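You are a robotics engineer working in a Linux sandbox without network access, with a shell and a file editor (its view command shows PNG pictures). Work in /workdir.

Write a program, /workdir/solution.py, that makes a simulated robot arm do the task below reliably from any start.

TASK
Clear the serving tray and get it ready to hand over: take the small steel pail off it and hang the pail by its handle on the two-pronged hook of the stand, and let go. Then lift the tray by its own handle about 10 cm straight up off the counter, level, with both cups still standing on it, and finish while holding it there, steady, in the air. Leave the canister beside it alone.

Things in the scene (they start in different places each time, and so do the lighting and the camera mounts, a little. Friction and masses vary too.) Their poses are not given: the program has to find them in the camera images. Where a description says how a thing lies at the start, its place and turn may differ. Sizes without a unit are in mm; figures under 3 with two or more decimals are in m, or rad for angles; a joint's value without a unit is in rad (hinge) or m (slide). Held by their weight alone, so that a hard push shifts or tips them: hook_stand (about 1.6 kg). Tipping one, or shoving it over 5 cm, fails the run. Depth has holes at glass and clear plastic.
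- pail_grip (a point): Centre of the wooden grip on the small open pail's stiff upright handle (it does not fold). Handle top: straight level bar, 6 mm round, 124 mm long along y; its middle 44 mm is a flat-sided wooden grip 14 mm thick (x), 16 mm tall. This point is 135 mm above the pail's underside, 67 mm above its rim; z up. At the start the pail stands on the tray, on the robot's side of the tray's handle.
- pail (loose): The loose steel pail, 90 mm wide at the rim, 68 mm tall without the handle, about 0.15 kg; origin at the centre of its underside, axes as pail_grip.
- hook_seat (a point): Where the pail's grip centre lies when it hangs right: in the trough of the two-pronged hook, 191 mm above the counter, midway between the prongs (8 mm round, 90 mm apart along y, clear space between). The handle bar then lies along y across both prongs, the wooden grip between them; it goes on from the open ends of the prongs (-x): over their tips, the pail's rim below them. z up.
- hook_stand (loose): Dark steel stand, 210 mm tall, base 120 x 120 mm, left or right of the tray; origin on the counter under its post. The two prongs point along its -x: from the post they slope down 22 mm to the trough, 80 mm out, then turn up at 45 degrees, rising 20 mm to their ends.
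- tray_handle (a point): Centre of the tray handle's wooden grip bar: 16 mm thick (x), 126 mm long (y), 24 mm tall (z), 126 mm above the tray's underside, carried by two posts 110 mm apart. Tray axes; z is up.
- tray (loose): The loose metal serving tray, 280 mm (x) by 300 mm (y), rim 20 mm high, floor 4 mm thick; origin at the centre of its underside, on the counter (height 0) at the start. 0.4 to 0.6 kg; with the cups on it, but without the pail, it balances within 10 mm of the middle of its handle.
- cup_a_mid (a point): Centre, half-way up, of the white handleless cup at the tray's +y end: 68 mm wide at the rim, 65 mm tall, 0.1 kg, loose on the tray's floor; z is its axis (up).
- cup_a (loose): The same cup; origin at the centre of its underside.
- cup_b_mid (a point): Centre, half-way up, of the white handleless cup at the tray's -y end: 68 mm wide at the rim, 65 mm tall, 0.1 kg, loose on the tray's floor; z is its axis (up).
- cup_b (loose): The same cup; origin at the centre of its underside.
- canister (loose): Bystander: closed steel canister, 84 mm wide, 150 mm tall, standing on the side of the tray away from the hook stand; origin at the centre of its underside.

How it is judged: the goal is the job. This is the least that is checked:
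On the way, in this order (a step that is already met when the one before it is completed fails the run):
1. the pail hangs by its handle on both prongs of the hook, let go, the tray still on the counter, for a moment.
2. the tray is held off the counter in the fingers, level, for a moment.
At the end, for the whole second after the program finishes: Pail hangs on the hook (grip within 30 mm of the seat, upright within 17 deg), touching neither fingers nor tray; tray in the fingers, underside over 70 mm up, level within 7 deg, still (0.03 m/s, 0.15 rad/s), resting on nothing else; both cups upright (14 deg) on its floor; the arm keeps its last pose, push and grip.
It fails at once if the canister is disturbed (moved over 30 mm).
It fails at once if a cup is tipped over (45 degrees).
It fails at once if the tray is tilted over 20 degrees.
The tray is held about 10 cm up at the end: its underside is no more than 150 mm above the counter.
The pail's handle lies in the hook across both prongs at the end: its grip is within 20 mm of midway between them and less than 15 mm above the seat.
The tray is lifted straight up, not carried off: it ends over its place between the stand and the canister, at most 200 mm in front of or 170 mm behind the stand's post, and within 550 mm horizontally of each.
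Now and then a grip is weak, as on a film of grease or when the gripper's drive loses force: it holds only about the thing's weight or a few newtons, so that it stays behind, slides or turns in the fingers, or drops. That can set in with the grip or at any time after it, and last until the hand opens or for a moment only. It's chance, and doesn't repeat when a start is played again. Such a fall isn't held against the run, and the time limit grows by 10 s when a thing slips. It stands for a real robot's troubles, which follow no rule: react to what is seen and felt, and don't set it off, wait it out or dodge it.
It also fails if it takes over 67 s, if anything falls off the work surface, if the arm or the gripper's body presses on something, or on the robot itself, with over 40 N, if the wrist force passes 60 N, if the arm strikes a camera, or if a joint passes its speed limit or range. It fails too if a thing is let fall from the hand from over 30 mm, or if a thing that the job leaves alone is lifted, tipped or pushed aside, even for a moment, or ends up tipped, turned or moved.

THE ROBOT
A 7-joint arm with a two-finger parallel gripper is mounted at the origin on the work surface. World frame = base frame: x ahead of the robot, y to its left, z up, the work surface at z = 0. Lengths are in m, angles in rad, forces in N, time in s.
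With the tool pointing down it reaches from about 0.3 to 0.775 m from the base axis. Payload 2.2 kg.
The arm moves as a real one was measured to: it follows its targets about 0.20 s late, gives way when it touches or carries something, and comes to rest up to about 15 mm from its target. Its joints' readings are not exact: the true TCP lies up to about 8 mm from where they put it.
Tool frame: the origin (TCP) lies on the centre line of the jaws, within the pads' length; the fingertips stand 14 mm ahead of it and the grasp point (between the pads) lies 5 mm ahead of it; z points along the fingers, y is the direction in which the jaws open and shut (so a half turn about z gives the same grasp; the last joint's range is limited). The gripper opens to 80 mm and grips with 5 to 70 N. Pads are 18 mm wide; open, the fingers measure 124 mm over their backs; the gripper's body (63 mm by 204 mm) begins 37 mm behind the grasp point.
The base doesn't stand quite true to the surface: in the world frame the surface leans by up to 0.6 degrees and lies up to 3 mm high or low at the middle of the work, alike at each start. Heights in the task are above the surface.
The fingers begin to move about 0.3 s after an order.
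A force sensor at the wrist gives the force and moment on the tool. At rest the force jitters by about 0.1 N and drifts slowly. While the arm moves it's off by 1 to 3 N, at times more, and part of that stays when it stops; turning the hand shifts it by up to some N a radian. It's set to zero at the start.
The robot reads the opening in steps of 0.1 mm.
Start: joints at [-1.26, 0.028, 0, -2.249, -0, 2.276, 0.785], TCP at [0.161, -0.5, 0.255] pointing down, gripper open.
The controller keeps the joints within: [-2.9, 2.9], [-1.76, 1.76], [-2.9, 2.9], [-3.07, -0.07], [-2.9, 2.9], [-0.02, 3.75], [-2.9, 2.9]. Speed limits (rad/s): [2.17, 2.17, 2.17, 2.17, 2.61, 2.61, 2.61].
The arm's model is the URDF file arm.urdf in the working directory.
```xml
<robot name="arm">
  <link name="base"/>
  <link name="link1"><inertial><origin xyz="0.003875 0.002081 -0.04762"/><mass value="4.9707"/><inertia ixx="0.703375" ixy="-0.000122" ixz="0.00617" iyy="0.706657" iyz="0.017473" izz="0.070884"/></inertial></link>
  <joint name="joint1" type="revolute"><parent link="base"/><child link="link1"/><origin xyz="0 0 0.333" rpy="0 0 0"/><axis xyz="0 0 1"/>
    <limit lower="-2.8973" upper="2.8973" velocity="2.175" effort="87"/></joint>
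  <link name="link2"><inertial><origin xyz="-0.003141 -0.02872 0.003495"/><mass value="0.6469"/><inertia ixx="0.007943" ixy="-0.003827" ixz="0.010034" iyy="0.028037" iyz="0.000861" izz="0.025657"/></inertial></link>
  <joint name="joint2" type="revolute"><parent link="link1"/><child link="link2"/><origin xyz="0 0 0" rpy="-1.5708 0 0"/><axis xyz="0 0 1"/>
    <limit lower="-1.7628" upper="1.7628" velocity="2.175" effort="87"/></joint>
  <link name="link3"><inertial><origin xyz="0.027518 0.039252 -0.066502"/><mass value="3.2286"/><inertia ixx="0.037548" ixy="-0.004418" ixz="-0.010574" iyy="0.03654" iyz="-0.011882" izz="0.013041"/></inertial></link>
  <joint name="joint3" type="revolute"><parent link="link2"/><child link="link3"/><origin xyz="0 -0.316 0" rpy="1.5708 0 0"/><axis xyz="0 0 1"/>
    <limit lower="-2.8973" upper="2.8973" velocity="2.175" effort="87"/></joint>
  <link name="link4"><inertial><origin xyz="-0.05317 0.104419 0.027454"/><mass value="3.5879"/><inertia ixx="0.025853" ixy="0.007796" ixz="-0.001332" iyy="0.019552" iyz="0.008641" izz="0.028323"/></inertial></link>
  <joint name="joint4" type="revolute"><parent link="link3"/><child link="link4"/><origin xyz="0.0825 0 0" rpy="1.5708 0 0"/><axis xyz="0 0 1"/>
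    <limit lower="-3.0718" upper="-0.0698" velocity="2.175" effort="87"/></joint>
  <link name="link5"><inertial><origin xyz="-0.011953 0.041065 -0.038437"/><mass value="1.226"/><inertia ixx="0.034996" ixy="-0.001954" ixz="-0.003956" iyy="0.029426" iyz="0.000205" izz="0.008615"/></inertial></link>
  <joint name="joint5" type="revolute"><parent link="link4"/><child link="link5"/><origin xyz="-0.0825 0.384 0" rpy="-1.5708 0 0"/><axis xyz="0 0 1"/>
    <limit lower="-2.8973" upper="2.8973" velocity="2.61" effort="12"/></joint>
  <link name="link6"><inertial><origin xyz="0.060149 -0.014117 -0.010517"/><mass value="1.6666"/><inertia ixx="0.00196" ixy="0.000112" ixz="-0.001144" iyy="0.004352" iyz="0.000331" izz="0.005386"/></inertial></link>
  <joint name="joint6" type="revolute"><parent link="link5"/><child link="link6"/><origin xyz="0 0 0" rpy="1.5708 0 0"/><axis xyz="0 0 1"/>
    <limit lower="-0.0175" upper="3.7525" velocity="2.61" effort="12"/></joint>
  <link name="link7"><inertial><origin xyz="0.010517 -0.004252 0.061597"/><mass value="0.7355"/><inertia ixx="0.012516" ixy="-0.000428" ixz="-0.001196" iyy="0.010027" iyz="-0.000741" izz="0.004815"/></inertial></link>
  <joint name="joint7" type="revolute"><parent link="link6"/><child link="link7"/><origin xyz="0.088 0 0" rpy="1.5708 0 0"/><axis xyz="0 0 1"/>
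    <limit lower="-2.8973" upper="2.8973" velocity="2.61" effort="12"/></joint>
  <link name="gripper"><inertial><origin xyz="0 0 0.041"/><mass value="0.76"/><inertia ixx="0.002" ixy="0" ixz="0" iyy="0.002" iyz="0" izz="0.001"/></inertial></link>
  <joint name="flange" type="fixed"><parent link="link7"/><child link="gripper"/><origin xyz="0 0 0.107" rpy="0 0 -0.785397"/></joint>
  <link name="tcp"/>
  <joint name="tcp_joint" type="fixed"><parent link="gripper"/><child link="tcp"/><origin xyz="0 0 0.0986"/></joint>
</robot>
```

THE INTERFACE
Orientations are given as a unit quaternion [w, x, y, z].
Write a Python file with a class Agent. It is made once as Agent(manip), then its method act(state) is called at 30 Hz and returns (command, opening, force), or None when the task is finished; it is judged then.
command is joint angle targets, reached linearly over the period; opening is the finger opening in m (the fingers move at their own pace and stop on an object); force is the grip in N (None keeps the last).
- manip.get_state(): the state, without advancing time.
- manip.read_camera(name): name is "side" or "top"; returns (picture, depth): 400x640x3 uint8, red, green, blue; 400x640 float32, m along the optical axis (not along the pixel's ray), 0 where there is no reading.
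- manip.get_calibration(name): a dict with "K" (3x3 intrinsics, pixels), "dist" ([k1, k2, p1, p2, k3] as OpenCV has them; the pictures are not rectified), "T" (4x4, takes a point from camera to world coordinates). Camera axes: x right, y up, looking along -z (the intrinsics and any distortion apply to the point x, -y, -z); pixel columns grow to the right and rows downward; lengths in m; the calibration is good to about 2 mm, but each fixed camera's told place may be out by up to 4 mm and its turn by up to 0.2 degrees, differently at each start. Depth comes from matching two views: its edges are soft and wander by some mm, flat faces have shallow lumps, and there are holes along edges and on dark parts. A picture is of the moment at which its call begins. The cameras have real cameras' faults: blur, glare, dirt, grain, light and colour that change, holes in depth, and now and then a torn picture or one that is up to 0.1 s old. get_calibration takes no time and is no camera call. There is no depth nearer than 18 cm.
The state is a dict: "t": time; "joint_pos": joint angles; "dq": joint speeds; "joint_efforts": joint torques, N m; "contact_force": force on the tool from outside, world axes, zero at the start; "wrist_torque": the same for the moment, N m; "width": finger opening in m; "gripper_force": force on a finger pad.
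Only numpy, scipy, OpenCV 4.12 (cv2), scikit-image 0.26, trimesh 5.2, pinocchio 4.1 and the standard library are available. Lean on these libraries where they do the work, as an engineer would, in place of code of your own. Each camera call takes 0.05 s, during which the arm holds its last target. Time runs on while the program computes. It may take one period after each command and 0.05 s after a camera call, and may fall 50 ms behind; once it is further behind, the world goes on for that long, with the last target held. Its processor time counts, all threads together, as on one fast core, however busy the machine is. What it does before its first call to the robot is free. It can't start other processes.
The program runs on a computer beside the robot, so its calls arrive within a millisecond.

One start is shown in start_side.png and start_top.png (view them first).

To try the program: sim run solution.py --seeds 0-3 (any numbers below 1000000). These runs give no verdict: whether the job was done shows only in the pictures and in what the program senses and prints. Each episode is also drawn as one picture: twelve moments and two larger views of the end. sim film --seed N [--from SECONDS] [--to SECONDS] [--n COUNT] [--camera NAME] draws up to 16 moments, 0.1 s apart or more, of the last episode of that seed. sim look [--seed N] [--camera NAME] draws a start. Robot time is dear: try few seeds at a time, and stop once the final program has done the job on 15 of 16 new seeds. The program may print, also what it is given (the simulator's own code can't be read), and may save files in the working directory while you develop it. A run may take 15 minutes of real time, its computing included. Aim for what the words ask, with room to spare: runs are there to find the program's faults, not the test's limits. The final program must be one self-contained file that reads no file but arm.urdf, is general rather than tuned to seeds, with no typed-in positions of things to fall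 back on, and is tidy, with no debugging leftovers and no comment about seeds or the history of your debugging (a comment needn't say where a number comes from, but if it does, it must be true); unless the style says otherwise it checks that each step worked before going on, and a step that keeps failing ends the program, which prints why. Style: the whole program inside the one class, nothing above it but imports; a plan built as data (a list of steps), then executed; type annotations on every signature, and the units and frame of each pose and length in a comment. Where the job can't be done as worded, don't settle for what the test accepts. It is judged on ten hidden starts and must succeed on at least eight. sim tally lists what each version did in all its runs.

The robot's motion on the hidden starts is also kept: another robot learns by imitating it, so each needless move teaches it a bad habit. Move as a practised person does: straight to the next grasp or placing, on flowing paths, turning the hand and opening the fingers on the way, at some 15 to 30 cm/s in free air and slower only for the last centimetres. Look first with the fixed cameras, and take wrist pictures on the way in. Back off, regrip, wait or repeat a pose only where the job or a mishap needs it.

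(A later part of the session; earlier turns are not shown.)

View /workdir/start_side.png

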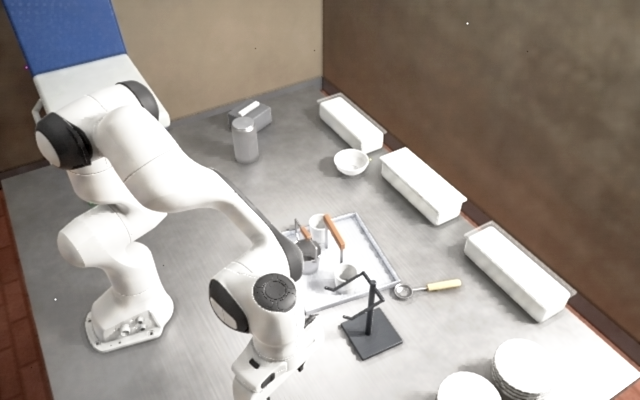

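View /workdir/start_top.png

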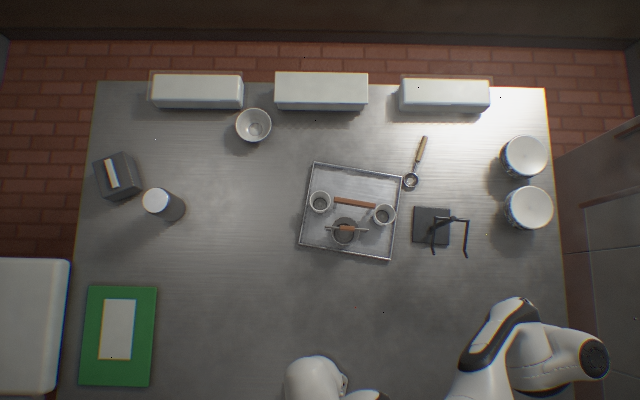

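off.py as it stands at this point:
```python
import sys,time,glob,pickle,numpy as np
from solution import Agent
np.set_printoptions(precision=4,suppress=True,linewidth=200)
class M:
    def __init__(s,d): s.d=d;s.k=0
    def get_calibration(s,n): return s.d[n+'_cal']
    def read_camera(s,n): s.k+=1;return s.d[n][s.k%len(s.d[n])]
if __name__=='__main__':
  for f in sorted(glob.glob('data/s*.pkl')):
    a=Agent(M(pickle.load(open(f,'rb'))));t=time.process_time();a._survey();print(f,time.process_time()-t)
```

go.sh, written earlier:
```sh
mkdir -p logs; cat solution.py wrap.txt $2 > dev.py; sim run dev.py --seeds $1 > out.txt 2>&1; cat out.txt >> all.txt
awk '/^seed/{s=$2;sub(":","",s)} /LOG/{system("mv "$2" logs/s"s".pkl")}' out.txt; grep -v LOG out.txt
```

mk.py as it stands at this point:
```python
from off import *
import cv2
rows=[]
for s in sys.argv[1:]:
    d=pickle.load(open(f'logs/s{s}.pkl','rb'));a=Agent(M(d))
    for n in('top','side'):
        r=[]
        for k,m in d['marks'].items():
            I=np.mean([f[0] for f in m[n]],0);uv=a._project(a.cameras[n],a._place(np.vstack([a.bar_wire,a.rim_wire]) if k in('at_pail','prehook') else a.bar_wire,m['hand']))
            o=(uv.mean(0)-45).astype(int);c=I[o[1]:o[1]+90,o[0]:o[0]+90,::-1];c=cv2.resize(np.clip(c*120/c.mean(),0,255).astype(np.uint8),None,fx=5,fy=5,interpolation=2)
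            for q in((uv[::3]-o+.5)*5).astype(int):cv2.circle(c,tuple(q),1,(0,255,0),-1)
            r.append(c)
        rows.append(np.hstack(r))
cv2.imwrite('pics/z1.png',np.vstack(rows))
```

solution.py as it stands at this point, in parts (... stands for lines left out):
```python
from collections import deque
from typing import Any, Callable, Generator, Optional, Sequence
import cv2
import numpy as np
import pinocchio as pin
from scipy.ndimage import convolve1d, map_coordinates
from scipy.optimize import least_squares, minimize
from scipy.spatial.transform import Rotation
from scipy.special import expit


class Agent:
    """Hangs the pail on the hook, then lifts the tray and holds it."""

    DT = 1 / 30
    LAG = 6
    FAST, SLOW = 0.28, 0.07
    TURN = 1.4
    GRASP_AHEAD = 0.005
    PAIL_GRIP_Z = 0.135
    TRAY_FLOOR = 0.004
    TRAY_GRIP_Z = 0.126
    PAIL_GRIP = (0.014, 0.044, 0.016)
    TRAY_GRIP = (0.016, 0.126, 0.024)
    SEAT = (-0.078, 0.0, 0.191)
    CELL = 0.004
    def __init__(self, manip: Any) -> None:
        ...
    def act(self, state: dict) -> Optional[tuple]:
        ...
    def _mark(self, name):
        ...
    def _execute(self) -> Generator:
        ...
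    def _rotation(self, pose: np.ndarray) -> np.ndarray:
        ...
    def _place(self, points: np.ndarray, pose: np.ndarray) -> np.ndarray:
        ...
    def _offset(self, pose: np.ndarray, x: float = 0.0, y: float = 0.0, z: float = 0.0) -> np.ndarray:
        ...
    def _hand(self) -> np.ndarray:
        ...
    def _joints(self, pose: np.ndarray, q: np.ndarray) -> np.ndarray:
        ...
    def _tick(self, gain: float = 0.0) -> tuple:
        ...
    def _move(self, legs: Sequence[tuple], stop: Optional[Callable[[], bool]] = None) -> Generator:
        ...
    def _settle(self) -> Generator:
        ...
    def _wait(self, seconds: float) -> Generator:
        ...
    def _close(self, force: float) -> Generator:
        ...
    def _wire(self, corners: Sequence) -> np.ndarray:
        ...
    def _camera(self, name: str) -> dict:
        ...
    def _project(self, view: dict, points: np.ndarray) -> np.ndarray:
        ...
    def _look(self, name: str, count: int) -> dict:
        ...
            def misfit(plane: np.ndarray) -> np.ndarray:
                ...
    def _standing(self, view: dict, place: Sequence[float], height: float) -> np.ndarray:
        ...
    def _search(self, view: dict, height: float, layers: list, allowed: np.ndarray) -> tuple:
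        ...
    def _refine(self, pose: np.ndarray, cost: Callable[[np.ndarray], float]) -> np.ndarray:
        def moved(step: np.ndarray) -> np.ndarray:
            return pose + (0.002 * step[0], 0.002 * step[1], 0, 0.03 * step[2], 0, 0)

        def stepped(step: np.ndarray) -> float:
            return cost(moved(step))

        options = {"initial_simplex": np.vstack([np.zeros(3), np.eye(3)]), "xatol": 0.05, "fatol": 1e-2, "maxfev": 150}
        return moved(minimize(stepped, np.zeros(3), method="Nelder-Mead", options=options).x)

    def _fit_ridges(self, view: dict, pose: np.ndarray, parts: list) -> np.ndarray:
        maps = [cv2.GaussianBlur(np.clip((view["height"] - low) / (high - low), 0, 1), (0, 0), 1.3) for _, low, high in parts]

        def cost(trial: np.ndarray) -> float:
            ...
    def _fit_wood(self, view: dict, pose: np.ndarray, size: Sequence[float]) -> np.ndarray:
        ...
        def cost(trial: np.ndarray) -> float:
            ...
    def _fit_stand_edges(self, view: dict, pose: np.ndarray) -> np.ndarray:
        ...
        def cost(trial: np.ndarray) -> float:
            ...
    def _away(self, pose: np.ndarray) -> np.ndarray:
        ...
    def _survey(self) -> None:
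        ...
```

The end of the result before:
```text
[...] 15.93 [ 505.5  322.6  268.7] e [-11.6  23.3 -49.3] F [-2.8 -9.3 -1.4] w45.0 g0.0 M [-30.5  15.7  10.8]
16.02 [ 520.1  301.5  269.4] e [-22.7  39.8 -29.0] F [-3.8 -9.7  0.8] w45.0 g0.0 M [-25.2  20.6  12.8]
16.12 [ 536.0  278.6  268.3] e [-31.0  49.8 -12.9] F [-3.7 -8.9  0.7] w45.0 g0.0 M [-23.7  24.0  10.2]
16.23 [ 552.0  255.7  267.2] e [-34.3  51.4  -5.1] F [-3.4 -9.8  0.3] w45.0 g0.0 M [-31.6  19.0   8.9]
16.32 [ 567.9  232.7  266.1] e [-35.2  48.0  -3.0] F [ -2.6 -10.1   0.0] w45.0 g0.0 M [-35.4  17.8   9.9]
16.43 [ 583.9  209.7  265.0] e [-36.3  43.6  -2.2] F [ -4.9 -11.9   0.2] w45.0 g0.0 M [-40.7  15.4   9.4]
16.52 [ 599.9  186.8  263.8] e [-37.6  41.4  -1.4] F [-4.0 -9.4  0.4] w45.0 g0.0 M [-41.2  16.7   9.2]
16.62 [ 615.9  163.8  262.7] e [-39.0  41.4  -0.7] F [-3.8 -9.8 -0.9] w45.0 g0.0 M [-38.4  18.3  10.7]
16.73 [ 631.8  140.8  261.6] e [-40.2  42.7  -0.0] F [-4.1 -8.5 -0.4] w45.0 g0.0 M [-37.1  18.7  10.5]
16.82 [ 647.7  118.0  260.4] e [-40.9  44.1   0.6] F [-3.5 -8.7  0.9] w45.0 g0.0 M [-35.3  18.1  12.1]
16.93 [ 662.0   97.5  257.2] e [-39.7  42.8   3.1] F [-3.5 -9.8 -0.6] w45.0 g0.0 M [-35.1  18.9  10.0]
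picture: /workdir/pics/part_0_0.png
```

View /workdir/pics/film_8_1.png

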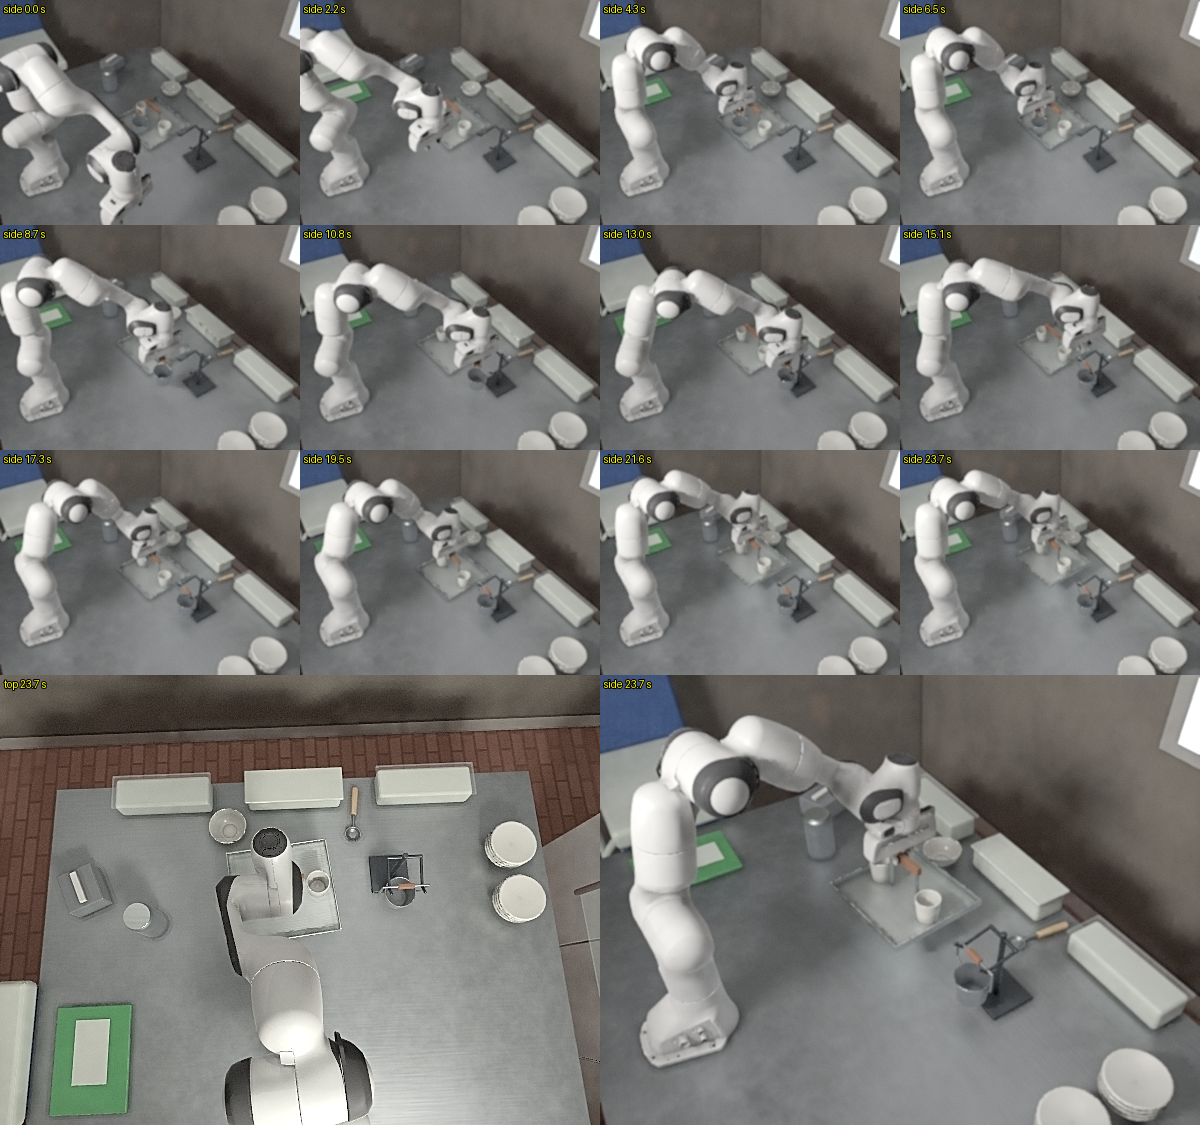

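```bash
cd /workdir; cat > id.py <<'E'
from off import *
from scipy.signal import savgol_filter as sg
import pinocchio as pin
a=Agent(M(pickle.load(open('logs/s0.pkl','rb'))))
def get(s,t0,t1):
    L=pickle.load(open(f'logs/s{s}.pkl','rb'))['log'];t=np.array([l['t'] for l in L]);T=np.arange(t0,t1,1/30)
    f=lambda k,d=0:np.stack([np.interp(T-d,t,c) for c in np.array([l[k] for l in L]).T],1)
    return f
F=[get(0,1,12),get(1,1,12),get(0,16,20),get(1,14.5,19)]
for d in(0,.017,.033,.05,.067,.1):
    print(d)
    for j in range(7):
        A=[];y=[]
        for f in F:
            q=f('joint_pos')[:,j];v=sg(q,7,3,1,1/30);ac=sg(q,9,3,2,1/30);m=abs(v)>.02
            A.append(np.c_[v,ac,np.sign(v),v*0+1][m]);y.append((f('cmd',d)[:,j]-q)[m])
        A=np.vstack(A);y=np.concatenate(y);c=np.linalg.lstsq(A,y,rcond=None)[0];print('  ',j,c,(y-A@c).std().round(4),len(y))
E
python id.py
```

```text
0
   0 [0.2012 0.0172 0.0127 0.0026] 0.0062 435
   1 [ 0.248   0.0372  0.0189 -0.007 ] 0.0112 562
   2 [ 0.1874  0.0247  0.005  -0.0048] 0.0095 280
   3 [0.2733 0.0287 0.0204 0.0035] 0.0131 477
   4 [ 0.1237  0.0174  0.0216 -0.0018] 0.0037 87
   5 [ 0.1741  0.0233  0.0266 -0.0076] 0.0081 465
   6 [ 0.2175  0.0212  0.0197 -0.0006] 0.01 419
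0.017
   0 [0.1856 0.0144 0.0125 0.0025] 0.0057 435
   1 [ 0.2356  0.0338  0.0184 -0.0072] 0.0106 562
   2 [ 0.1812  0.0229  0.0047 -0.0048] 0.0093 280
   3 [0.261  0.0247 0.02   0.0034] 0.0123 477
   4 [ 0.1101  0.0156  0.0217 -0.0019] 0.0036 87
   5 [ 0.1636  0.0203  0.0263 -0.0078] 0.0076 465
   6 [ 0.2016  0.0182  0.0197 -0.0007] 0.0095 419
0.033
   0 [0.1707 0.0119 0.0123 0.0024] 0.0054 435
   1 [ 0.2237  0.0306  0.018  -0.0074] 0.0101 562
   2 [ 0.1747  0.0211  0.0044 -0.0047] 0.0092 280
   3 [0.2489 0.021  0.0196 0.0032] 0.0116 477
   4 [ 0.0969  0.0141  0.0218 -0.0019] 0.0035 87
   5 [ 0.1531  0.0176  0.026  -0.008 ] 0.0073 465
   6 [ 0.1864  0.0155  0.0198 -0.0007] 0.0092 419
0.05
   0 [0.1547 0.0095 0.0121 0.0022] 0.0051 435
   1 [ 0.2107  0.0274  0.0175 -0.0075] 0.0096 562
   2 [ 0.1672  0.0193  0.0041 -0.0047] 0.009 280
   3 [0.2355 0.0172 0.0192 0.0031] 0.0111 477
   4 [ 0.0825  0.0124  0.0219 -0.002 ] 0.0035 87
   5 [ 0.141   0.0148  0.0257 -0.0082] 0.0071 465
   6 [ 0.1701  0.0127  0.0198 -0.0008] 0.0089 419
0.067
   0 [0.1385 0.0072 0.0119 0.0022] 0.0049 435
   1 [ 0.1975  0.0243  0.0171 -0.0076] 0.0093 562
   2 [ 0.1589  0.0175  0.0038 -0.0047] 0.0089 280
   3 [0.2216 0.0136 0.0188 0.003 ] 0.0107 477
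   4 [ 0.0678  0.0108  0.022  -0.002 ] 0.0034 87
   5 [ 0.1282  0.012   0.0255 -0.0083] 0.007 465
   6 [ 0.1536  0.0101  0.0199 -0.0008] 0.0087 419
0.1
   0 [0.1067 0.0033 0.0117 0.002 ] 0.0047 435
   1 [ 0.1711  0.0186  0.0161 -0.0078] 0.0088 562
   2 [ 0.1406  0.0141  0.0033 -0.0047] 0.0087 280
   3 [0.1931 0.0069 0.0182 0.0028] 0.0103 477
   4 [ 0.0383  0.0078  0.0221 -0.0021] 0.0033 87
   5 [ 0.101   0.007   0.025  -0.0085] 0.0071 465
   6 [ 0.1213  0.0055  0.0199 -0.0008] 0.0085 419
```

```bash
cd /workdir; cp solution.py v1.py; cat > solution.py <<'E'
from collections import deque
from typing import Any, Callable, Generator, Optional, Sequence

import cv2
import numpy as np
import pinocchio as pin
from scipy.ndimage import convolve1d, map_coordinates
from scipy.optimize import least_squares, minimize
from scipy.special import expit


class Agent:
    """Hangs the pail on the hook, then lifts the tray and holds it.

    Units are m, rad, s and N throughout. A pose is [x, y, z, yaw, pitch, roll] in the world
    frame. The pail's pose is that of its grip, the tray's that of its handle, the hook's that
    of its seat. The hand's pose is that of its grasp point, with the axes of the handle that
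    it would hold: x along the jaws' travel, z from the fingertips toward the wrist.
    A step is a generator: it yields one command a period and returns None, or what went wrong.
    """

    DT = 1 / 30  # s, control period
    TRIES = 3  # failures of one step that end the program
    FAST, BRISK, SLOW, CREEP = 0.28, 0.2, 0.08, 0.03  # m/s, of the grasp point
    TURN = 1.4  # rad/s, of the hand
    LAG_TICKS = 13  # the arm's joints follow about the mean of this many past targets
    FRICTION = np.array([0.010, 0.015, 0.005, 0.016, 0.016, 0.021, 0.016])  # rad of lead that starts each joint
    GRASP_AHEAD = 0.005  # m, TCP to grasp point along tool z
    OPEN = 0.046  # m between the pads around either handle
    PAIL_FORCE, TRAY_FORCE = 45.0, 70.0  # N

    PAIL_GRIP = (0.014, 0.044, 0.016)  # m, size of the wood along the pail's axes
    TRAY_GRIP = (0.016, 0.126, 0.024)  # m, size of the wood along the tray's axes
    PAIL_HEIGHT = 0.135  # m, grip above the pail's underside
    TRAY_HEIGHT = 0.126  # m, handle above the tray's underside
    TRAY_FLOOR = 0.004  # m, floor above the tray's underside
    TRAY_HALF = (0.14, 0.15)  # m, half size along the tray's x and y
    SEAT = (-0.078, 0.0, 0.191)  # m, stand frame
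    PRONG = ((-0.1, 0.203), (-0.08, 0.183), (0.0, 0.205))  # m, stand frame (x, z): tip, trough, root
    PRONG_Y = 0.045  # m, each prong from the middle along the stand's y
    LIFT = 0.10  # m, world z, by which the tray is raised
    CRUISE = 0.255  # m, world z of the grasp point at which the fingers clear the stand
    CELL = 0.004  # m, pitch of the world xy search grid

    def __init__(self, manip: Any) -> None:
        cv2.setNumThreads(1)
        self.manip = manip
        self.model = pin.buildModelFromUrdf("arm.urdf")
        self.data = self.model.createData()
        self.tcp = self.model.getFrameId("tcp")

        # Wire models, m: the hook in the seat's frame, bar and rim in the frame of the grip.
        self.hook_wire = self._wire([(x, side * self.PRONG_Y, z) for side in (1, -1)
                                     for x, z in self.PRONG[::side]]) - self.SEAT
        self.bar_wire = self._wire([(0, -0.061, 0), (0, 0.061, 0)])
        around = np.linspace(0, 2 * np.pi, 120, endpoint=False)
        self.rim_wire = np.c_[0.043 * np.cos(around), 0.043 * np.sin(around), np.full(120, -0.067)]
        # World xy, m, of the cells searched; those within the arm's reach count.
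        self.grid = np.moveaxis(np.mgrid[0.12:0.88:self.CELL, -0.68:0.68:self.CELL], 0, -1)
        radius = np.linalg.norm(self.grid, axis=-1)
        self.in_reach = (radius > 0.27) & (radius < 0.8)

        self.camera = manip.get_calibration("top")
        pixels = np.stack(np.meshgrid(np.arange(640.0), np.arange(400.0)), -1).reshape(-1, 1, 2)
        x, y = cv2.undistortPoints(pixels, self.camera["K"], self.camera["dist"])[:, 0].T
        rays = np.c_[x, -y, -np.ones_like(x)] @ self.camera["T"][:3, :3].T
        self.rays = rays.reshape(400, 640, 3).astype(np.float32)  # world axes, m per m of depth
        self.eye = self.camera["T"][:3, 3]  # m, world
        self.counter = None  # world plane z = a x + b y + c, as (a, b, c)

        self.pail = self.seat = self.tray = None  # poses as last seen
        self.hung = False
        self.state = manip.get_state()
        self.q = np.array(self.state["joint_pos"])  # rad, joints that give self.goal
        self.sent = deque([self.q] * self.LAG_TICKS, maxlen=self.LAG_TICKS)
        self.bias = np.zeros(7)  # rad, integrated joint error
        self.forces = deque(maxlen=10)  # N, world axes, latest wrist readings
        self.flip = -np.pi / 2  # rad about world z, from the hand pose's x to the tool's x
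        self.goal = self._hand()  # pose the hand is being sent to
        self.opening, self.force = 0.08, self.PAIL_FORCE  # m, N
        self.run = self._execute(self._plan())

    def act(self, state: dict) -> Optional[tuple]:
        self.state = state
        self.forces.append(state["contact_force"])
        return next(self.run, None)

    # ---- The plan

    def _plan(self) -> list[dict]:
        """Steps in order. After a failure "recover" is run and the plan starts over,
        leaving out the steps marked "pail" once the pail is seen hanging."""
        return [
            {"name": "find the things", "do": self._survey, "recover": self._stand_aside, "pail": False},
            {"name": "grip the pail", "do": self._grip_pail, "recover": self._stand_aside, "pail": True},
            {"name": "hook the pail on", "do": self._hook_pail, "recover": self._return_pail, "pail": True},
            {"name": "leave the pail for the tray", "do": self._go_to_tray, "recover": self._stand_aside,
             "pail": False},
            {"name": "grip the tray", "do": self._grip_tray, "recover": self._stand_aside, "pail": False},
            {"name": "lift and hold the tray", "do": self._lift_tray, "recover": self._return_tray, "pail": False},
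        ]

    def _execute(self, plan: list[dict]) -> Generator:
        failures = [0] * len(plan)
        index = 0
        while index < len(plan):
            step = plan[index]
            fault = None if step["pail"] and self.hung else (yield from step["do"]())
            if fault is None:
                index += 1
                continue
            print(f"{self.state['t']:.1f} s: could not {step['name']}: {fault}")
            failures[index] += 1
            yield from step["recover"]()
            if failures[index] == self.TRIES:
                print(f"Giving up: '{step['name']}' failed {self.TRIES} times, last because {fault}.")
                return
            index = 0
        print("Done: the pail hangs on the hook and the tray is held up.")

    # ---- Steps

    def _survey(self) -> Generator:
        """Find hook, tray and pail from above, and choose which way round to turn the hand."""
        view = self._look(4)
        seat, tray = self._find_hook(view), self._find_tray(view)
        if seat is None or tray is None:
            return "the hook is not in sight" if seat is None else "the tray's handle is not in sight"
        self.seat, self.tray = seat, tray
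        self.hung = self._pail_hangs(view)
        if not self.hung:
            pail = self._find_pail(view)
            if pail is None:
                return "no standing pail is in sight"
            self.pail = pail
        # The last joint's angle at a pose is about bearing - yaw - flip + pi / 4.
        twists = [np.arctan2(pose[1], pose[0]) - pose[3] + np.pi / 4
                  for pose in ([tray] if self.hung else [self.pail, seat, tray])]
        if np.max(np.abs(np.subtract(twists, self.flip))) > 2.7:
            self.flip = -self.flip
            self.goal[3] -= 2 * self.flip
        yield self._command()

    def _grip_pail(self) -> Generator:
        yield from self._reach(self._offset(self.pail, z=-0.001))
        return (yield from self._close(self.PAIL_GRIP[0], self.PAIL_FORCE))

    def _hook_pail(self) -> Generator:
        """Carry the pail to the front of the hook, pass its bar over the tips and lower it in."""
        over = 0.043  # m above the seat: the bar clears the tips and the rim stays below them
        raised = np.r_[self.pail[:2], max(self.seat[2] + over, self.pail[2] + 0.05), self.pail[3], 0, 0]
        legs = [(self._raised(self.goal, 0.015), self.SLOW), (raised, self.BRISK)]
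        # Poses below are offsets in the seat's frame, m. Beside the hook, keep the bar's end before the tips.
        x, y, _ = self._local(self.pail[:3], self.seat)
        if x > -0.07:
            legs.append((self._offset(self.seat, -0.07, np.clip(y, -0.14, 0.14), over), self.FAST))
        legs += [(self._offset(self.seat, -0.075, np.clip(y, -0.02, 0.02), over), self.FAST),
                 (self._offset(self.seat, -0.06, 0, over), self.SLOW)]
        thread = [(self._offset(self.seat, -0.018, 0, over), self.SLOW),
                  (self._offset(self.seat, 0.003, 0, 0.028), self.SLOW),
                  (self._offset(self.seat, 0.003, 0, 0.014), self.SLOW),
                  (self._offset(self.seat, 0.003, 0, -0.025), self.CREEP)]
        free = deque(maxlen=10)  # N, world axes: wrist readings before the bar reaches the tips

        def push() -> np.ndarray:
            return self._felt() - np.mean(free, axis=0)

        def stopped() -> bool:
            x, y, _ = self._local(self._hand()[:3], self.seat)
            if x < -0.037 or abs(y) > 0.03 or len(free) < free.maxlen:
                free.append(self.state["contact_force"])
                return self._empty()
            return self._empty() or push()[2] > 2.5 or np.linalg.norm(push()) > 4.0

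        yield from self._move(legs + thread, stopped)
        if self._empty():
            return "it slipped out of the fingers"
        self._halt()
        x, y, z = self._local(self._hand()[:3], self.seat)
        if abs(x) > 0.012 or not -0.017 < z < 0.025:
            return f"it stopped {x * 1000:.0f} mm along and {z * 1000:.0f} mm above the seat"
        return None

    def _go_to_tray(self) -> Generator:
        """Let go and move to the tray's handle, which uncovers the hook for the camera."""
        yield from self._release()
        yield from self._reach(self._offset(self.tray, z=-0.002))
        self.hung = self._pail_hangs(self._look(2)) or self._pail_hangs(self._look(4))
        return None if self.hung else "the pail is not seen hanging across both prongs"

    def _grip_tray(self) -> Generator:
        return (yield from self._close(self.TRAY_GRIP[0], self.TRAY_FORCE))

    def _lift_tray(self) -> Generator:
        """Raise the tray straight up, then see that it is high, level and staying so."""
        legs = [(self._raised(self.goal, 0.012), 0.05), (self._raised(self.goal, self.LIFT), 0.14)]
        yield from self._move(legs, self._empty)
        yield from self._settle(0.004, self._empty)
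        heights = []
        for _ in range(2):
            yield from self._wait(0.2, self._empty)
            if self._empty():
                return "it slipped out of the fingers"
            height, tilt = self._tray_floor(self._look(1))
            if not (abs(height - self.LIFT) < 0.015 and tilt < np.radians(4)):
                return f"it hangs {height * 1000:.0f} mm up, {np.degrees(tilt):.1f} degrees off level"
            heights.append(height)
        yield self._command(integrate=False)
        return "it is sliding in the fingers" if self._empty() or heights[0] - heights[1] > 0.002 else None

    # ---- Recoveries

    def _return_pail(self) -> Generator:
        """Stand a pail that is still in the hand back where it was taken from."""
        if not self._empty():
            clear = self._offset(self.seat, x=-0.075, z=0.043)
            side = np.clip(self._local(self.pail[:3], self.seat)[1], -0.14, 0.14)  # m, seat frame
            yield from self._move([(np.r_[self.goal[:2], clear[2:]], self.SLOW), (clear, self.SLOW),
                                   (self._offset(clear, y=side), self.FAST),
                                   (np.r_[self.pail[:2], clear[2], self.pail[3:]], self.FAST)], self._empty)
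            yield from self._set_down(self.pail)
        yield from self._stand_aside()

    def _return_tray(self) -> Generator:
        yield from self._set_down(self.tray)
        yield from self._stand_aside()

    def _set_down(self, pose: np.ndarray) -> Generator:
        """Lower what is held to the pose it was gripped at, or until it bears on something."""
        carried = self._felt()[2]  # N, world z

        def landed() -> bool:
            return self._empty() or self._felt()[2] - carried > 12.0

        if not self._empty():
            near = np.r_[pose[:2], min(pose[2] + 0.025, self.goal[2]), pose[3:]]
            yield from self._move([(near, 0.15), (pose, 0.05)], landed)
            yield from self._wait(0.25, landed)
            self._halt()

    def _stand_aside(self) -> Generator:
        """Let go, rise, and swing the arm out of the top camera's view of the work."""
        yield from self._release()
        if self.tray is None:
            return
        bearings = [np.arctan2(pose[1], pose[0]) for pose in (self.tray, self.seat)]  # rad about world z
        here = np.arctan2(self.goal[1], self.goal[0])
        right, left = min(bearings) - 0.75, max(bearings) + 0.6
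        if right + 0.01 < here < left - 0.01:
            legs = [(np.r_[self.goal[:2], max(self.goal[2], self.CRUISE + 0.01), self.goal[3:]], self.BRISK)]
            there = right if here - right < left - here else left
            for bearing, radius in np.linspace((here, np.linalg.norm(self.goal[:2])), (there, 0.4), 6)[1:]:
                place = radius * np.cos(bearing), radius * np.sin(bearing), self.CRUISE + 0.01  # m, world
                legs.append((np.r_[place, self.goal[3] + bearing - here, 0, 0], self.FAST))
            yield from self._move(legs)

    # ---- Hand and arm

    def _empty(self) -> bool:
        """Whether the fingers have closed well past the thickness of either wooden grip."""
        return self.state["width"] < 0.009

    def _felt(self) -> np.ndarray:
        """Wrist force, N, world axes, without single spikes."""
        return np.median(list(self.forces)[-3:], axis=0)

    def _close(self, thickness: float, force: float) -> Generator:
        """Close with a force (N) and check that the opening matches the thickness (m)."""
        self.opening, self.force = 0.0, force
        widths = deque(maxlen=4)

        def closed() -> bool:
            widths.append(self.state["width"])
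            return len(widths) == 4 and max(widths) < self.OPEN - 0.01 and np.ptp(widths) < 0.0003

        yield from self._wait(2.0, closed)
        if abs(self.state["width"] - thickness) > 0.003:
            return f"the fingers closed to {self.state['width'] * 1000:.1f} mm"
        return None

    def _release(self) -> Generator:
        def opened() -> bool:
            return self.state["width"] > 0.028

        self.opening = self.OPEN
        yield from self._wait(1.5, opened)

    def _reach(self, pose: np.ndarray) -> Generator:
        """Rise if need be, cross over and come down onto a grasp, opening the fingers on the way."""
        self.opening = self.OPEN
        legs = []
        if self.goal[2] < self.CRUISE - 0.01:
            legs.append((np.r_[self.goal[:2], self.CRUISE + 0.01, self.goal[3:]], self.BRISK))
        above = self._offset(pose, z=max(self.CRUISE - 0.015 - pose[2], 0.05))
        yield from self._move(legs + [(above, self.FAST), (self._offset(pose, z=0.03), self.BRISK), (pose, self.SLOW)])
        yield from self._settle(0.0015)

    def _move(self, legs: Sequence[tuple], stop: Optional[Callable[[], bool]] = None) -> Generator:
        """Flow through (pose, speed in m/s) legs with rounded corners, until the end or until stop()."""
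        poses = np.array([self.goal] + [pose for pose, _ in legs])
        steps = np.diff(poses, axis=0)
        spans = np.maximum(np.linalg.norm(steps[:, :3], axis=1) / [speed for _, speed in legs],
                           np.linalg.norm(steps[:, 3:], axis=1) / self.TURN)
        times = np.r_[0, np.cumsum(spans + 1e-6)]
        ticks = np.arange(-5, times[-1] / self.DT + 7) * self.DT
        path = np.stack([np.interp(ticks, times, column) for column in poses.T], axis=1)
        window = np.hanning(17)
        for pose in convolve1d(path, window / window.sum(), axis=0, mode="nearest"):
            if stop and stop():
                return
            self.goal = pose
            yield self._command()

    def _settle(self, tolerance: float, stop: Optional[Callable[[], bool]] = None) -> Generator:
        """Give the hand up to a second to come within a tolerance (m) of its goal."""
        for _ in range(30):
            if np.linalg.norm(self._hand()[:3] - self.goal[:3]) < tolerance or (stop and stop()):
                return
            yield self._command()

    def _wait(self, seconds: float, stop: Callable[[], bool]) -> Generator:
        for _ in range(round(seconds / self.DT)):
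            if stop():
                return
            yield self._command(integrate=False)

    def _halt(self) -> None:
        """Make the present pose the goal, so that the arm stops pressing on."""
        self.goal, self.q = self._hand(), np.array(self.state["joint_pos"])
        self.sent.extend([self.q] * self.LAG_TICKS)

    def _command(self, integrate: bool = True) -> tuple:
        """One period's command toward self.goal, making up for joint friction and sag."""
        step = self._joints(self.goal, self.q) - self.q
        step /= max(1.0, np.max(np.abs(step) / (0.7 * self.model.velocityLimit * self.DT)))
        self.q = self.q + step
        error = np.mean(self.sent, axis=0) - self.state["joint_pos"]
        self.sent.append(self.q)
        if integrate:
            rate = 3.0 / (1 + (np.linalg.norm(self.state["dq"]) / 0.25) ** 2)  # 1/s, less at speed
            self.bias = np.clip(self.bias + rate * self.DT * error, -0.04, 0.04)
        lead = self.FRICTION * np.tanh(step / (0.03 * self.DT))
        return self.q + lead + self.bias + np.clip(error, -0.05, 0.05), self.opening, self.force

    def _joints(self, pose: np.ndarray, q: np.ndarray) -> np.ndarray:
        """Joints near q (rad) that put the hand at a pose, with the elbow kept upright."""
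        turn = self._rotation(pose) @ pin.rpy.rpyToMatrix(np.pi, 0.0, self.flip)
        target = pin.SE3(turn, pose[:3] - self.GRASP_AHEAD * turn[:, 2])
        for _ in range(3):
            pin.framesForwardKinematics(self.model, self.data, q)
            error = pin.log(self.data.oMf[self.tcp].actInv(target)).vector
            jac = pin.computeFrameJacobian(self.model, self.data, q, self.tcp)
            upright = -min(0.2, 30 * np.linalg.norm(error)) * q[2] * np.eye(7)[2]
            q = q + upright + jac.T @ np.linalg.solve(jac @ jac.T + 1e-4 * np.eye(6), error - jac @ upright)
            q = np.clip(q, self.model.lowerPositionLimit + 0.1, self.model.upperPositionLimit - 0.1)
        return q

    def _hand(self) -> np.ndarray:
        """The hand's pose by the joint readings, its yaw unwound along with the last joint."""
        q = np.array(self.state["joint_pos"])
        pin.framesForwardKinematics(self.model, self.data, q)
        tool = self.data.oMf[self.tcp]
        roll, pitch, yaw = pin.rpy.matrixToRpy(tool.rotation @ pin.rpy.rpyToMatrix(np.pi, 0.0, self.flip).T)
        yaw = np.unwrap([q[0] + q[2] - q[6] + np.pi / 4 - self.flip, yaw])[1]
        return np.r_[tool.act(np.array([0, 0, self.GRASP_AHEAD])), yaw, pitch, roll]

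    # ---- Geometry

    def _rotation(self, pose: np.ndarray) -> np.ndarray:
        return pin.rpy.rpyToMatrix(pose[5], pose[4], pose[3])

    def _world(self, points: np.ndarray, pose: np.ndarray) -> np.ndarray:
        """Points (m) from a pose's frame to the world."""
        return points @ self._rotation(pose).T + pose[:3]

    def _local(self, points: np.ndarray, pose: np.ndarray) -> np.ndarray:
        """Points (m) from the world to a pose's frame."""
        return (points - pose[:3]) @ self._rotation(pose)

    def _offset(self, pose: np.ndarray, x: float = 0.0, y: float = 0.0, z: float = 0.0) -> np.ndarray:
        """A pose shifted along its own axes, m."""
        return np.r_[self._world(np.array([x, y, z]), pose), pose[3:]]

    def _raised(self, pose: np.ndarray, height: float) -> np.ndarray:
        """A pose shifted along world z, m."""
        return pose + (0, 0, height, 0, 0, 0)

    def _wire(self, corners: Sequence) -> np.ndarray:
        """Points about 2 mm apart along a polyline, m, in the frame of its corners."""
        corners = np.array(corners, float)
        return np.vstack([np.linspace(a, b, int(np.linalg.norm(b - a) / 0.002) + 1)
                          for a, b in zip(corners, corners[1:])])

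    # ---- Finding things. Heights are in m above the counter.

    def _find_hook(self, view: dict) -> Optional[np.ndarray]:
        rods = (view["height"] > 0.13) & (view["tallest"] < 0.235)
        seat, score = self._search(self.SEAT[2], [(self.hook_wire, rods)], self.in_reach)
        if score < 0.55:
            return None
        clear_of_post = self.hook_wire[np.abs(self.hook_wire[:, 1]) > 0.02]
        return self._fit_stand_edges(view, self._fit_ridges(view, seat, [(clear_of_post, 0.03, 0.17)]))

    def _find_tray(self, view: dict) -> Optional[np.ndarray]:
        wood = (view["height"] > 0.09) & (view["tallest"] < 0.165) & (view["redness"] > 0.04)
        tray, score = self._search(self.TRAY_HEIGHT, [(self.bar_wire, wood)], self.in_reach)
        return self._fit_wood(view, tray, self.TRAY_GRIP) if score > 0.6 else None

    def _find_pail(self, view: dict) -> Optional[np.ndarray]:
        bars = (view["height"] > 0.09) & (view["tallest"] < 0.165)
        allowed = self.in_reach & (np.linalg.norm(self.grid - self.tray[:2], axis=-1) > 0.045)
        layers = [(self.bar_wire, bars), (self.rim_wire, view["height"] > 0.035),
                  (self.bar_wire[np.abs(self.bar_wire[:, 1]) < 0.02], bars & (view["redness"] > 0.02))]
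        pail, score = self._search(self.PAIL_HEIGHT + self.TRAY_FLOOR, layers, allowed)
        if score < 0.25:
            return None
        pail = self._fit_ridges(view, pail, [(self.bar_wire, 0.06, 0.13), (self.rim_wire, 0.01, 0.06)])
        return self._fit_wood(view, pail, self.PAIL_GRIP)

    def _pail_hangs(self, view: dict) -> bool:
        """Whether a bar at the seat's height spans the gap between the prongs at their troughs."""
        span = self.bar_wire[np.abs(self.bar_wire[:, 1]) < 0.034]
        level = ((view["height"] > 0.15) & (np.abs(view["tallest"] - self.SEAT[2]) < 0.03)).astype(np.float32)
        return any(self._sample(level, span, self._offset(self.seat, x=x)).mean() > 0.8
                   for x in np.arange(-0.01, 0.022, 0.002))

    def _tray_floor(self, view: dict) -> tuple[float, float]:
        """Height (m) of the held tray's underside and its tilt (rad), from a plane through its floor."""
        points = self._cloud(view["depth"], 2)
        local = self._local(points, self.tray)
        floor = (np.all(np.abs(local[:, :2]) < np.subtract(self.TRAY_HALF, 0.02), axis=1)
                 & (np.abs(local[:, 0]) > 0.045) & (points[:, 2] < self.LIFT + 0.06))
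        if floor.sum() < 50:
            return np.nan, np.nan
        plane = self._fit_plane(points[floor]) - self.counter
        return plane @ (*self.tray[:2], 1) - self.TRAY_FLOOR, np.arctan(np.hypot(*plane[:2]))

    # ---- Pictures and fitting

    def _look(self, count: int) -> dict:
        """Merge some top pictures into maps of depth (m), height (m) and colour.

        Depth holes cling to thin raised things, so they take the tallest height near them."""
        pictures, depths = map(np.array, zip(*[self.manip.read_camera("top") for _ in range(count)]))
        depth = depths.sum(axis=0) / np.maximum((depths > 0).sum(axis=0, dtype=np.float32), 1)
        if self.counter is None:
            points = self._cloud(depth, 5)
            x, y, z = points.T
            self.counter = self._fit_plane(points[(np.abs(z) < 0.025) & (x > 0.2) & (np.hypot(x, y) < 0.85)])
        normal = np.r_[-self.counter[:2], 1].astype(np.float32)
        heights = depths * (self.rays @ normal) + np.float32(self.eye @ normal - self.counter[2])
        tallest = cv2.dilate(np.where(depths > 0, heights, -1).max(axis=0), np.ones((5, 5)))
        red, green = (pictures[..., channel].mean(axis=0, dtype=np.float32) for channel in (0, 1))
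        return {"depth": depth, "height": np.where(depths > 0, heights, tallest).mean(axis=0), "tallest": tallest,
                "redness": (red - green) / (red + green + 20), "shade": np.log(green + 10)}

    def _cloud(self, depth: np.ndarray, stride: int) -> np.ndarray:
        """World points (m) of every stride-th pixel that has a depth."""
        depth, rays = depth[::stride, ::stride], self.rays[::stride, ::stride]
        return self.eye + rays[depth > 0] * depth[depth > 0, None]

    def _project(self, points: np.ndarray) -> np.ndarray:
        """World points (m) to top camera pixels (column, row)."""
        local = (points - self.eye) @ self.camera["T"][:3, :3] * (1, -1, -1)
        return cv2.projectPoints(local, np.zeros(3), np.zeros(3), self.camera["K"], self.camera["dist"])[0][:, 0]

    def _sample(self, image: np.ndarray, wire: np.ndarray, pose: np.ndarray) -> np.ndarray:
        """An image's values along a wire model at a pose."""
        return map_coordinates(image, self._project(self._world(wire, pose)).T[::-1], order=1)

    def _fit_plane(self, points: np.ndarray) -> np.ndarray:
        """(a, b, c) of the plane z = a x + b y + c through most of the world points (m)."""
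        def misfit(plane: np.ndarray) -> np.ndarray:
            return points[:, :2] @ plane[:2] + plane[2] - points[:, 2]

        return least_squares(misfit, (0, 0, np.median(points[:, 2])), loss="cauchy", f_scale=0.004).x

    def _search(self, height: float, layers: list[tuple], allowed: np.ndarray) -> tuple[np.ndarray, float]:
        """The upright pose at a height (m), over the allowed cells, that best suits every (wire, mask) layer.

        A layer scores the share of its wire on the mask less the share of the wire's surroundings on it."""
        cells = self.grid.reshape(-1, 2)
        level = cells @ self.counter[:2] + self.counter[2] + height  # m, world z
        plans = []
        for wire, mask in layers:
            pixels = self._project(np.c_[cells, level + wire[:, 2].mean()]).reshape(self.grid.shape)
            plans.append(cv2.remap(mask.astype(np.float32), pixels.astype(np.float32), None, cv2.INTER_LINEAR))
        best, pose = -np.inf, None
        for yaw in np.arange(-1.5, 1.6, 0.1):
            score = np.where(allowed, np.float32(1), np.float32(-1))
            for plan, (wire, _) in zip(plans, layers):
                shape = np.zeros((61, 61), np.float32)
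                turned = self._world(wire, np.array([0, 0, 0, yaw, 0, 0]))
                shape[tuple(np.rint(turned[:, :2] / self.CELL).astype(int).T + 30)] = 1
                around = cv2.dilate(shape, np.ones((13, 13))) - cv2.dilate(shape, np.ones((9, 9)))
                kernel = shape / shape.sum() - around / around.sum()
                score = np.minimum(score, cv2.filter2D(plan, -1, kernel, borderType=cv2.BORDER_CONSTANT))
            if score.max() > best:
                best, pose = float(score.max()), np.r_[cells[score.argmax()], level[score.argmax()], yaw, 0, 0]
        return pose, best

    def _refine(self, pose: np.ndarray, cost: Callable[[np.ndarray], float]) -> np.ndarray:
        """The nearby pose of least cost, varying world x, y and yaw."""
        def moved(step: np.ndarray) -> np.ndarray:
            return pose + (0.002 * step[0], 0.002 * step[1], 0, 0.03 * step[2], 0, 0)

        def step_cost(step: np.ndarray) -> float:
            return cost(moved(step))

        options = {"initial_simplex": np.vstack([np.zeros(3), np.eye(3)]), "xatol": 0.05, "fatol": 0.01, "maxfev": 150}
        return moved(minimize(step_cost, np.zeros(3), method="Nelder-Mead", options=options).x)

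    def _fit_ridges(self, view: dict, pose: np.ndarray, parts: list[tuple]) -> np.ndarray:
        """Centre each (wire, low, high) part on the ridge that rises between those heights (m)."""
        ridges = [(wire, cv2.GaussianBlur(np.clip((view["height"] - low) / (high - low), 0, 1), (0, 0), 1.3))
                  for wire, low, high in parts]

        def cost(trial: np.ndarray) -> float:
            return sum(np.mean((1.1 - self._sample(ridge, wire, trial)) ** 2) for wire, ridge in ridges)

        return self._refine(pose, cost)

    def _fit_wood(self, view: dict, pose: np.ndarray, size: Sequence[float]) -> np.ndarray:
        """Lay the outline of a wooden bar of a size (m, own axes) on the reddish patch near a pose."""
        corners = (np.array(list(np.ndindex(2, 2, 2))) - 0.5) * size

        def outline(trial: np.ndarray) -> np.ndarray:
            return cv2.convexHull(self._project(self._world(corners, trial)).astype(np.float32))[:, 0].astype(float)

        area = cv2.fillConvexPoly(np.zeros(view["redness"].shape, np.uint8), np.rint(outline(pose)).astype(np.int32), 1)
        rows, columns = np.nonzero(cv2.dilate(area, np.ones((11, 11))))
        pixels, redness = np.c_[columns, rows], view["redness"][rows, columns]

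        def cost(trial: np.ndarray) -> float:
            hull = outline(trial)
            sides = np.roll(hull, -1, axis=0) - hull
            normals = sides[:, ::-1] * (1, -1) / np.linalg.norm(sides, axis=1, keepdims=True)
            outside = (pixels @ normals.T - (hull * normals).sum(axis=1)).max(axis=1)
            return -np.corrcoef(expit(-2 * outside), redness)[0, 1]

        fitted = self._refine(pose, cost)
        return fitted if cost(fitted) < -0.7 else pose

    def _fit_stand_edges(self, view: dict, seat: np.ndarray) -> np.ndarray:
        """Lay the edges of the stand's base plate and rods on the picture's edges."""
        # Lines in the stand's frame, m. In the pictures the plate's middle lies 10 mm behind the post.
        plate = [(0.07, 0.06, 0.008), (0.07, -0.06, 0.008), (-0.05, -0.06, 0.008), (-0.05, 0.06, 0.008)]
        lines = list(zip(plate, plate[1:] + plate[:1]))
        for flank in (-0.004, 0.004):
            lines.append([(flank, y, self.PRONG[2][1]) for y in (-self.PRONG_Y, self.PRONG_Y)])
            lines += [[(x, y + flank, z) for x, z in rod] for rod in (self.PRONG[:2], self.PRONG[1:])
                      for y in (-self.PRONG_Y, self.PRONG_Y)]
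        wires = [self._wire(line) - self.SEAT for line in lines]
        along = np.vstack([np.gradient(self._project(self._world(wire, seat)), axis=0) for wire in wires])
        along /= np.linalg.norm(along, axis=1, keepdims=True)
        edges, slopes = np.vstack(wires), np.gradient(cv2.GaussianBlur(view["shade"], (0, 0), 0.6))

        def cost(trial: np.ndarray) -> float:
            down, right = (self._sample(slope, edges, trial) for slope in slopes)
            return -np.mean(((right * along[:, 1] - down * along[:, 0]) ** 2 + 1e-4) ** 0.25)

        return self._refine(seat, cost)
E
cat > wrap.txt <<'E'

import pickle
np.set_printoptions(precision=1,suppress=True,linewidth=200)
Base=Agent
class Tap:
    def __init__(s,m): s.m=m;s.frames=[];s.t=0
    def get_calibration(s,n): return s.m.get_calibration(n)
    def get_state(s): return s.m.get_state()
    def read_camera(s,n):
        r=s.m.read_camera(n);s.frames.append((s.t,n,r));return r
class Agent(Base):
    def __init__(s,m):
        s.log=[];super().__init__(Tap(m))
    def _halt(s):
        print('halt %.1f'%s.state['t'],s._local(s._hand()[:3],s.seat)*1e3);super()._halt()
    def _close(s,a,b):
        r=yield from super()._close(a,b);print('closed %.1f'%s.state['t'],(s._hand()-s.goal)*1e3,'w %.1f g %.1f'%(s.state['width']*1e3,s.state['gripper_force']));return r
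    def _tray_floor(s,v):
        r=super()._tray_floor(v);print('floor %.1f mm %.1f deg'%(r[0]*1e3,np.degrees(r[1])));return r
    def act(s,st):
        s.manip.t=st['t']
        r=super().act(st)
        if r is not None: s.log.append(dict(st,cmd=r[0],q=s.q,goal=s.goal.copy(),hand=s._hand(),opening=r[1]))
        else:
            cal={n+'_cal':s.manip.get_calibration(n) for n in('top','side')}
            end=[s.manip.m.read_camera('top') for _ in range(3)]
            f='logs/%d.pkl'%int(cal['top_cal']['T'][0,3]*1e6);print('LOG',f)
            pickle.dump(dict(cal,log=s.log,top=end,frames=s.manip.frames,**{k:getattr(s,k,None) for k in('pail','seat','tray','flip','counter')}),open(f,'wb'))
        return r
E
cat > off.py <<'E'
import sys,time,glob,pickle,numpy as np,cv2
from solution import Agent
np.set_printoptions(precision=4,suppress=True,linewidth=200)
class M:
    def __init__(s,d): s.d=d;s.k=-1
    def get_calibration(s,n): return s.d[n+'_cal']
    def get_state(s): return s.d['st'] if 'st' in s.d else s.d['log'][0]
    def read_camera(s,n): s.k+=1;return s.d[n][s.k%len(s.d[n])]
class A(Agent):
    def _search(s,*a):
        r=super()._search(*a);s.sc.append(round(r[1],2));return r
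if __name__=='__main__':
  for f in sorted(glob.glob('data/*.pkl')):
    a=A(M(pickle.load(open(f,'rb'))));a.sc=[];t=time.process_time();list(a._survey());print(f,'%.2f'%(time.process_time()-t),a.sc,a.hung,*[None if p is None else p[[0,1,3]].round(3) for p in(a.seat,a.tray,a.pail)])
E
cat > fin.py <<'E'
from off import *
np.set_printoptions(precision=1)
ims=[]
for s in sys.argv[1:]:
    d=pickle.load(open(f'logs/s{s}.pkl','rb'));a=Agent(M(d));a.counter=d['counter'];v=a._look(3);S=d['seat']
    S2=a._fit_stand_edges(v,S);p=a._fit_wood(v,S,a.PAIL_GRIP);p=p[0] if isinstance(p,tuple) else p
    print(s,'stand moved',a._local(S2[:3],S)[:2]*1e3,'%.1f deg'%np.degrees(S2[3]-S[3]),'pail in seat',a._local(p[:3],S)[:2]*1e3,'%.1f deg'%np.degrees(p[3]-S[3]),'side',np.sign(S[1]),'flip %.0f'%d['flip'])
    o=(a._project(S[None,:3])[0]-[40,45]).astype(int);c=np.mean([f[0] for f in d['top']],0)[o[1]:o[1]+80,o[0]:o[0]+80,::-1]
    c=cv2.resize(np.clip(c*120/c.mean(),0,255).astype(np.uint8),None,fx=4,fy=4,interpolation=2);cv2.putText(c,s,(5,20),0,.7,(0,255,0),2);ims.append(c)
while len(ims)%4: ims.append(ims[0]*0)
cv2.imwrite('pics/z1.png',np.vstack([np.hstack(ims[i:i+4]) for i in range(0,len(ims),4)]))
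E
python off.py && bash go.sh 0-3 && python fin.py 0 1 2 3
```

```text
data/s0.pkl 1.04 [0.96, 1.0, 0.65] False [0.489 0.346 0.066] [ 0.676  0.077 -0.175] [ 0.598  0.101 -0.084]
data/s1.pkl 1.04 [0.97, 1.0, 0.5] False [ 0.553 -0.286  0.013] [0.574 0.052 0.121] [0.486 0.039 0.094]
data/s2.pkl 1.03 [0.98, 1.0, 0.51] False [ 0.488 -0.271 -0.038] [ 0.562 -0.001 -0.099] [ 0.477  0.013 -0.248]
data/s3.pkl 1.03 [0.99, 1.0, 0.79] False [0.475 0.428 0.021] [ 0.526 -0.049  0.032] [ 0.435 -0.054 -0.125]
data/s4.pkl 1.03 [0.96, 1.0, 0.51] False [ 0.483 -0.401  0.133] [ 0.592 -0.067 -0.31 ] [ 0.51  -0.045 -0.422]
data/s5.pkl 1.05 [0.93, 0.99, 0.66] False [ 0.509  0.401 -0.345] [ 0.528 -0.008 -0.101] [ 0.436 -0.001 -0.285]
seed 0: ran (19.37 s, 0.79 s of it while the program computed)
  peaks (forces smoothed over 0.04 s; joint_speed as a share of its limit): {'wrist_N': 9.06, 'joint_speed': 0.34}
  printed:
    closed 6.4 [ 0.5 -0.4  1.1 -0.3  0.  -2. ] w 13.7 g 44.8
    halt 10.5 [ 3.1  0.7 -1.7]
    closed 15.6 [ 0.5  0.4  1.3  1.8 -0.9  1.8] w 15.6 g 69.5
    floor 95.6 mm 0.6 deg
    floor 95.5 mm 0.9 deg
    Done: the pail hangs on the hook and the tray is held up.
seed 1: ran (18.27 s, 0.62 s of it while the program computed)
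  peaks (forces smoothed over 0.04 s; joint_speed as a share of its limit): {'wrist_N': 9.28, 'joint_speed': 0.3}
  printed:
    closed 5.3 [-0.1 -0.5  0.6 -0.5  1.8  2.9] w 13.7 g 44.5
    halt 9.2 [ 2.9 -0.7  0.5]
    closed 14.4 [ 0.6 -0.2  0.8 -0.3 -2.5  0.6] w 15.6 g 69.7
    floor 95.9 mm 0.6 deg
    floor 96.2 mm 0.4 deg
    Done: the pail hangs on the hook and the tray is held up.
seed 2: ran (17.94 s, 0.72 s of it while the program computed)
  peaks (forces smoothed over 0.04 s; joint_speed as a share of its limit): {'wrist_N': 9.43, 'joint_speed': 0.36}
  printed:
    closed 5.3 [-0.3 -0.4  0.5 -0.2  2.1  2.3] w 13.7 g 45.0
    halt 9.0 [2.3 0.2 4.1]
    closed 14.1 [ 0.1  0.   1.   0.  -0.7  1.3] w 15.6 g 69.5
    floor 96.6 mm 0.2 deg
    floor 96.5 mm 0.5 deg
    Done: the pail hangs on the hook and the tray is held up.
seed 3: ran (19.03 s, 0.75 s of it while the program computed)
  peaks (forces smoothed over 0.04 s; joint_speed as a share of its limit): {'wrist_N': 9.62, 'joint_speed': 0.35}
  printed:
    closed 5.0 [-0.5 -0.2  0.6 -3.3  2.2  2.6] w 13.8 g 44.2
    halt 9.5 [4.  0.2 1.1]
    closed 15.2 [ 0.3  0.2  1.1  1.1 -1.  -0.7] w 15.6 g 69.5
    floor 96.8 mm 1.0 deg
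    floor 96.9 mm 0.5 deg
    Done: the pail hangs on the hook and the tray is held up.
seed 0 drawn, picture: /workdir/pics/film_12_0.png
seed 1 drawn, picture: /workdir/pics/film_12_1.png
seed 2 drawn, picture: /workdir/pics/film_12_2.png
seed 3 drawn, picture: /workdir/pics/film_12_3.png
4 run
0 stand moved [0.2 0.1] -0.2 deg pail in seat [0.5 1.5] -1.0 deg side 1.0 flip 2
1 stand moved [ 0.6 -0.3] -0.2 deg pail in seat [-3.7  0.9] 1.9 deg side -1.0 flip -2
2 stand moved [ 0.3 -0.1] -0.2 deg pail in seat [-1.3  2.5] 4.5 deg side -1.0 flip -2
3 stand moved [-0.   0.1] -0.2 deg pail in seat [1.1 0.2] -3.1 deg side 1.0 flip 2
```

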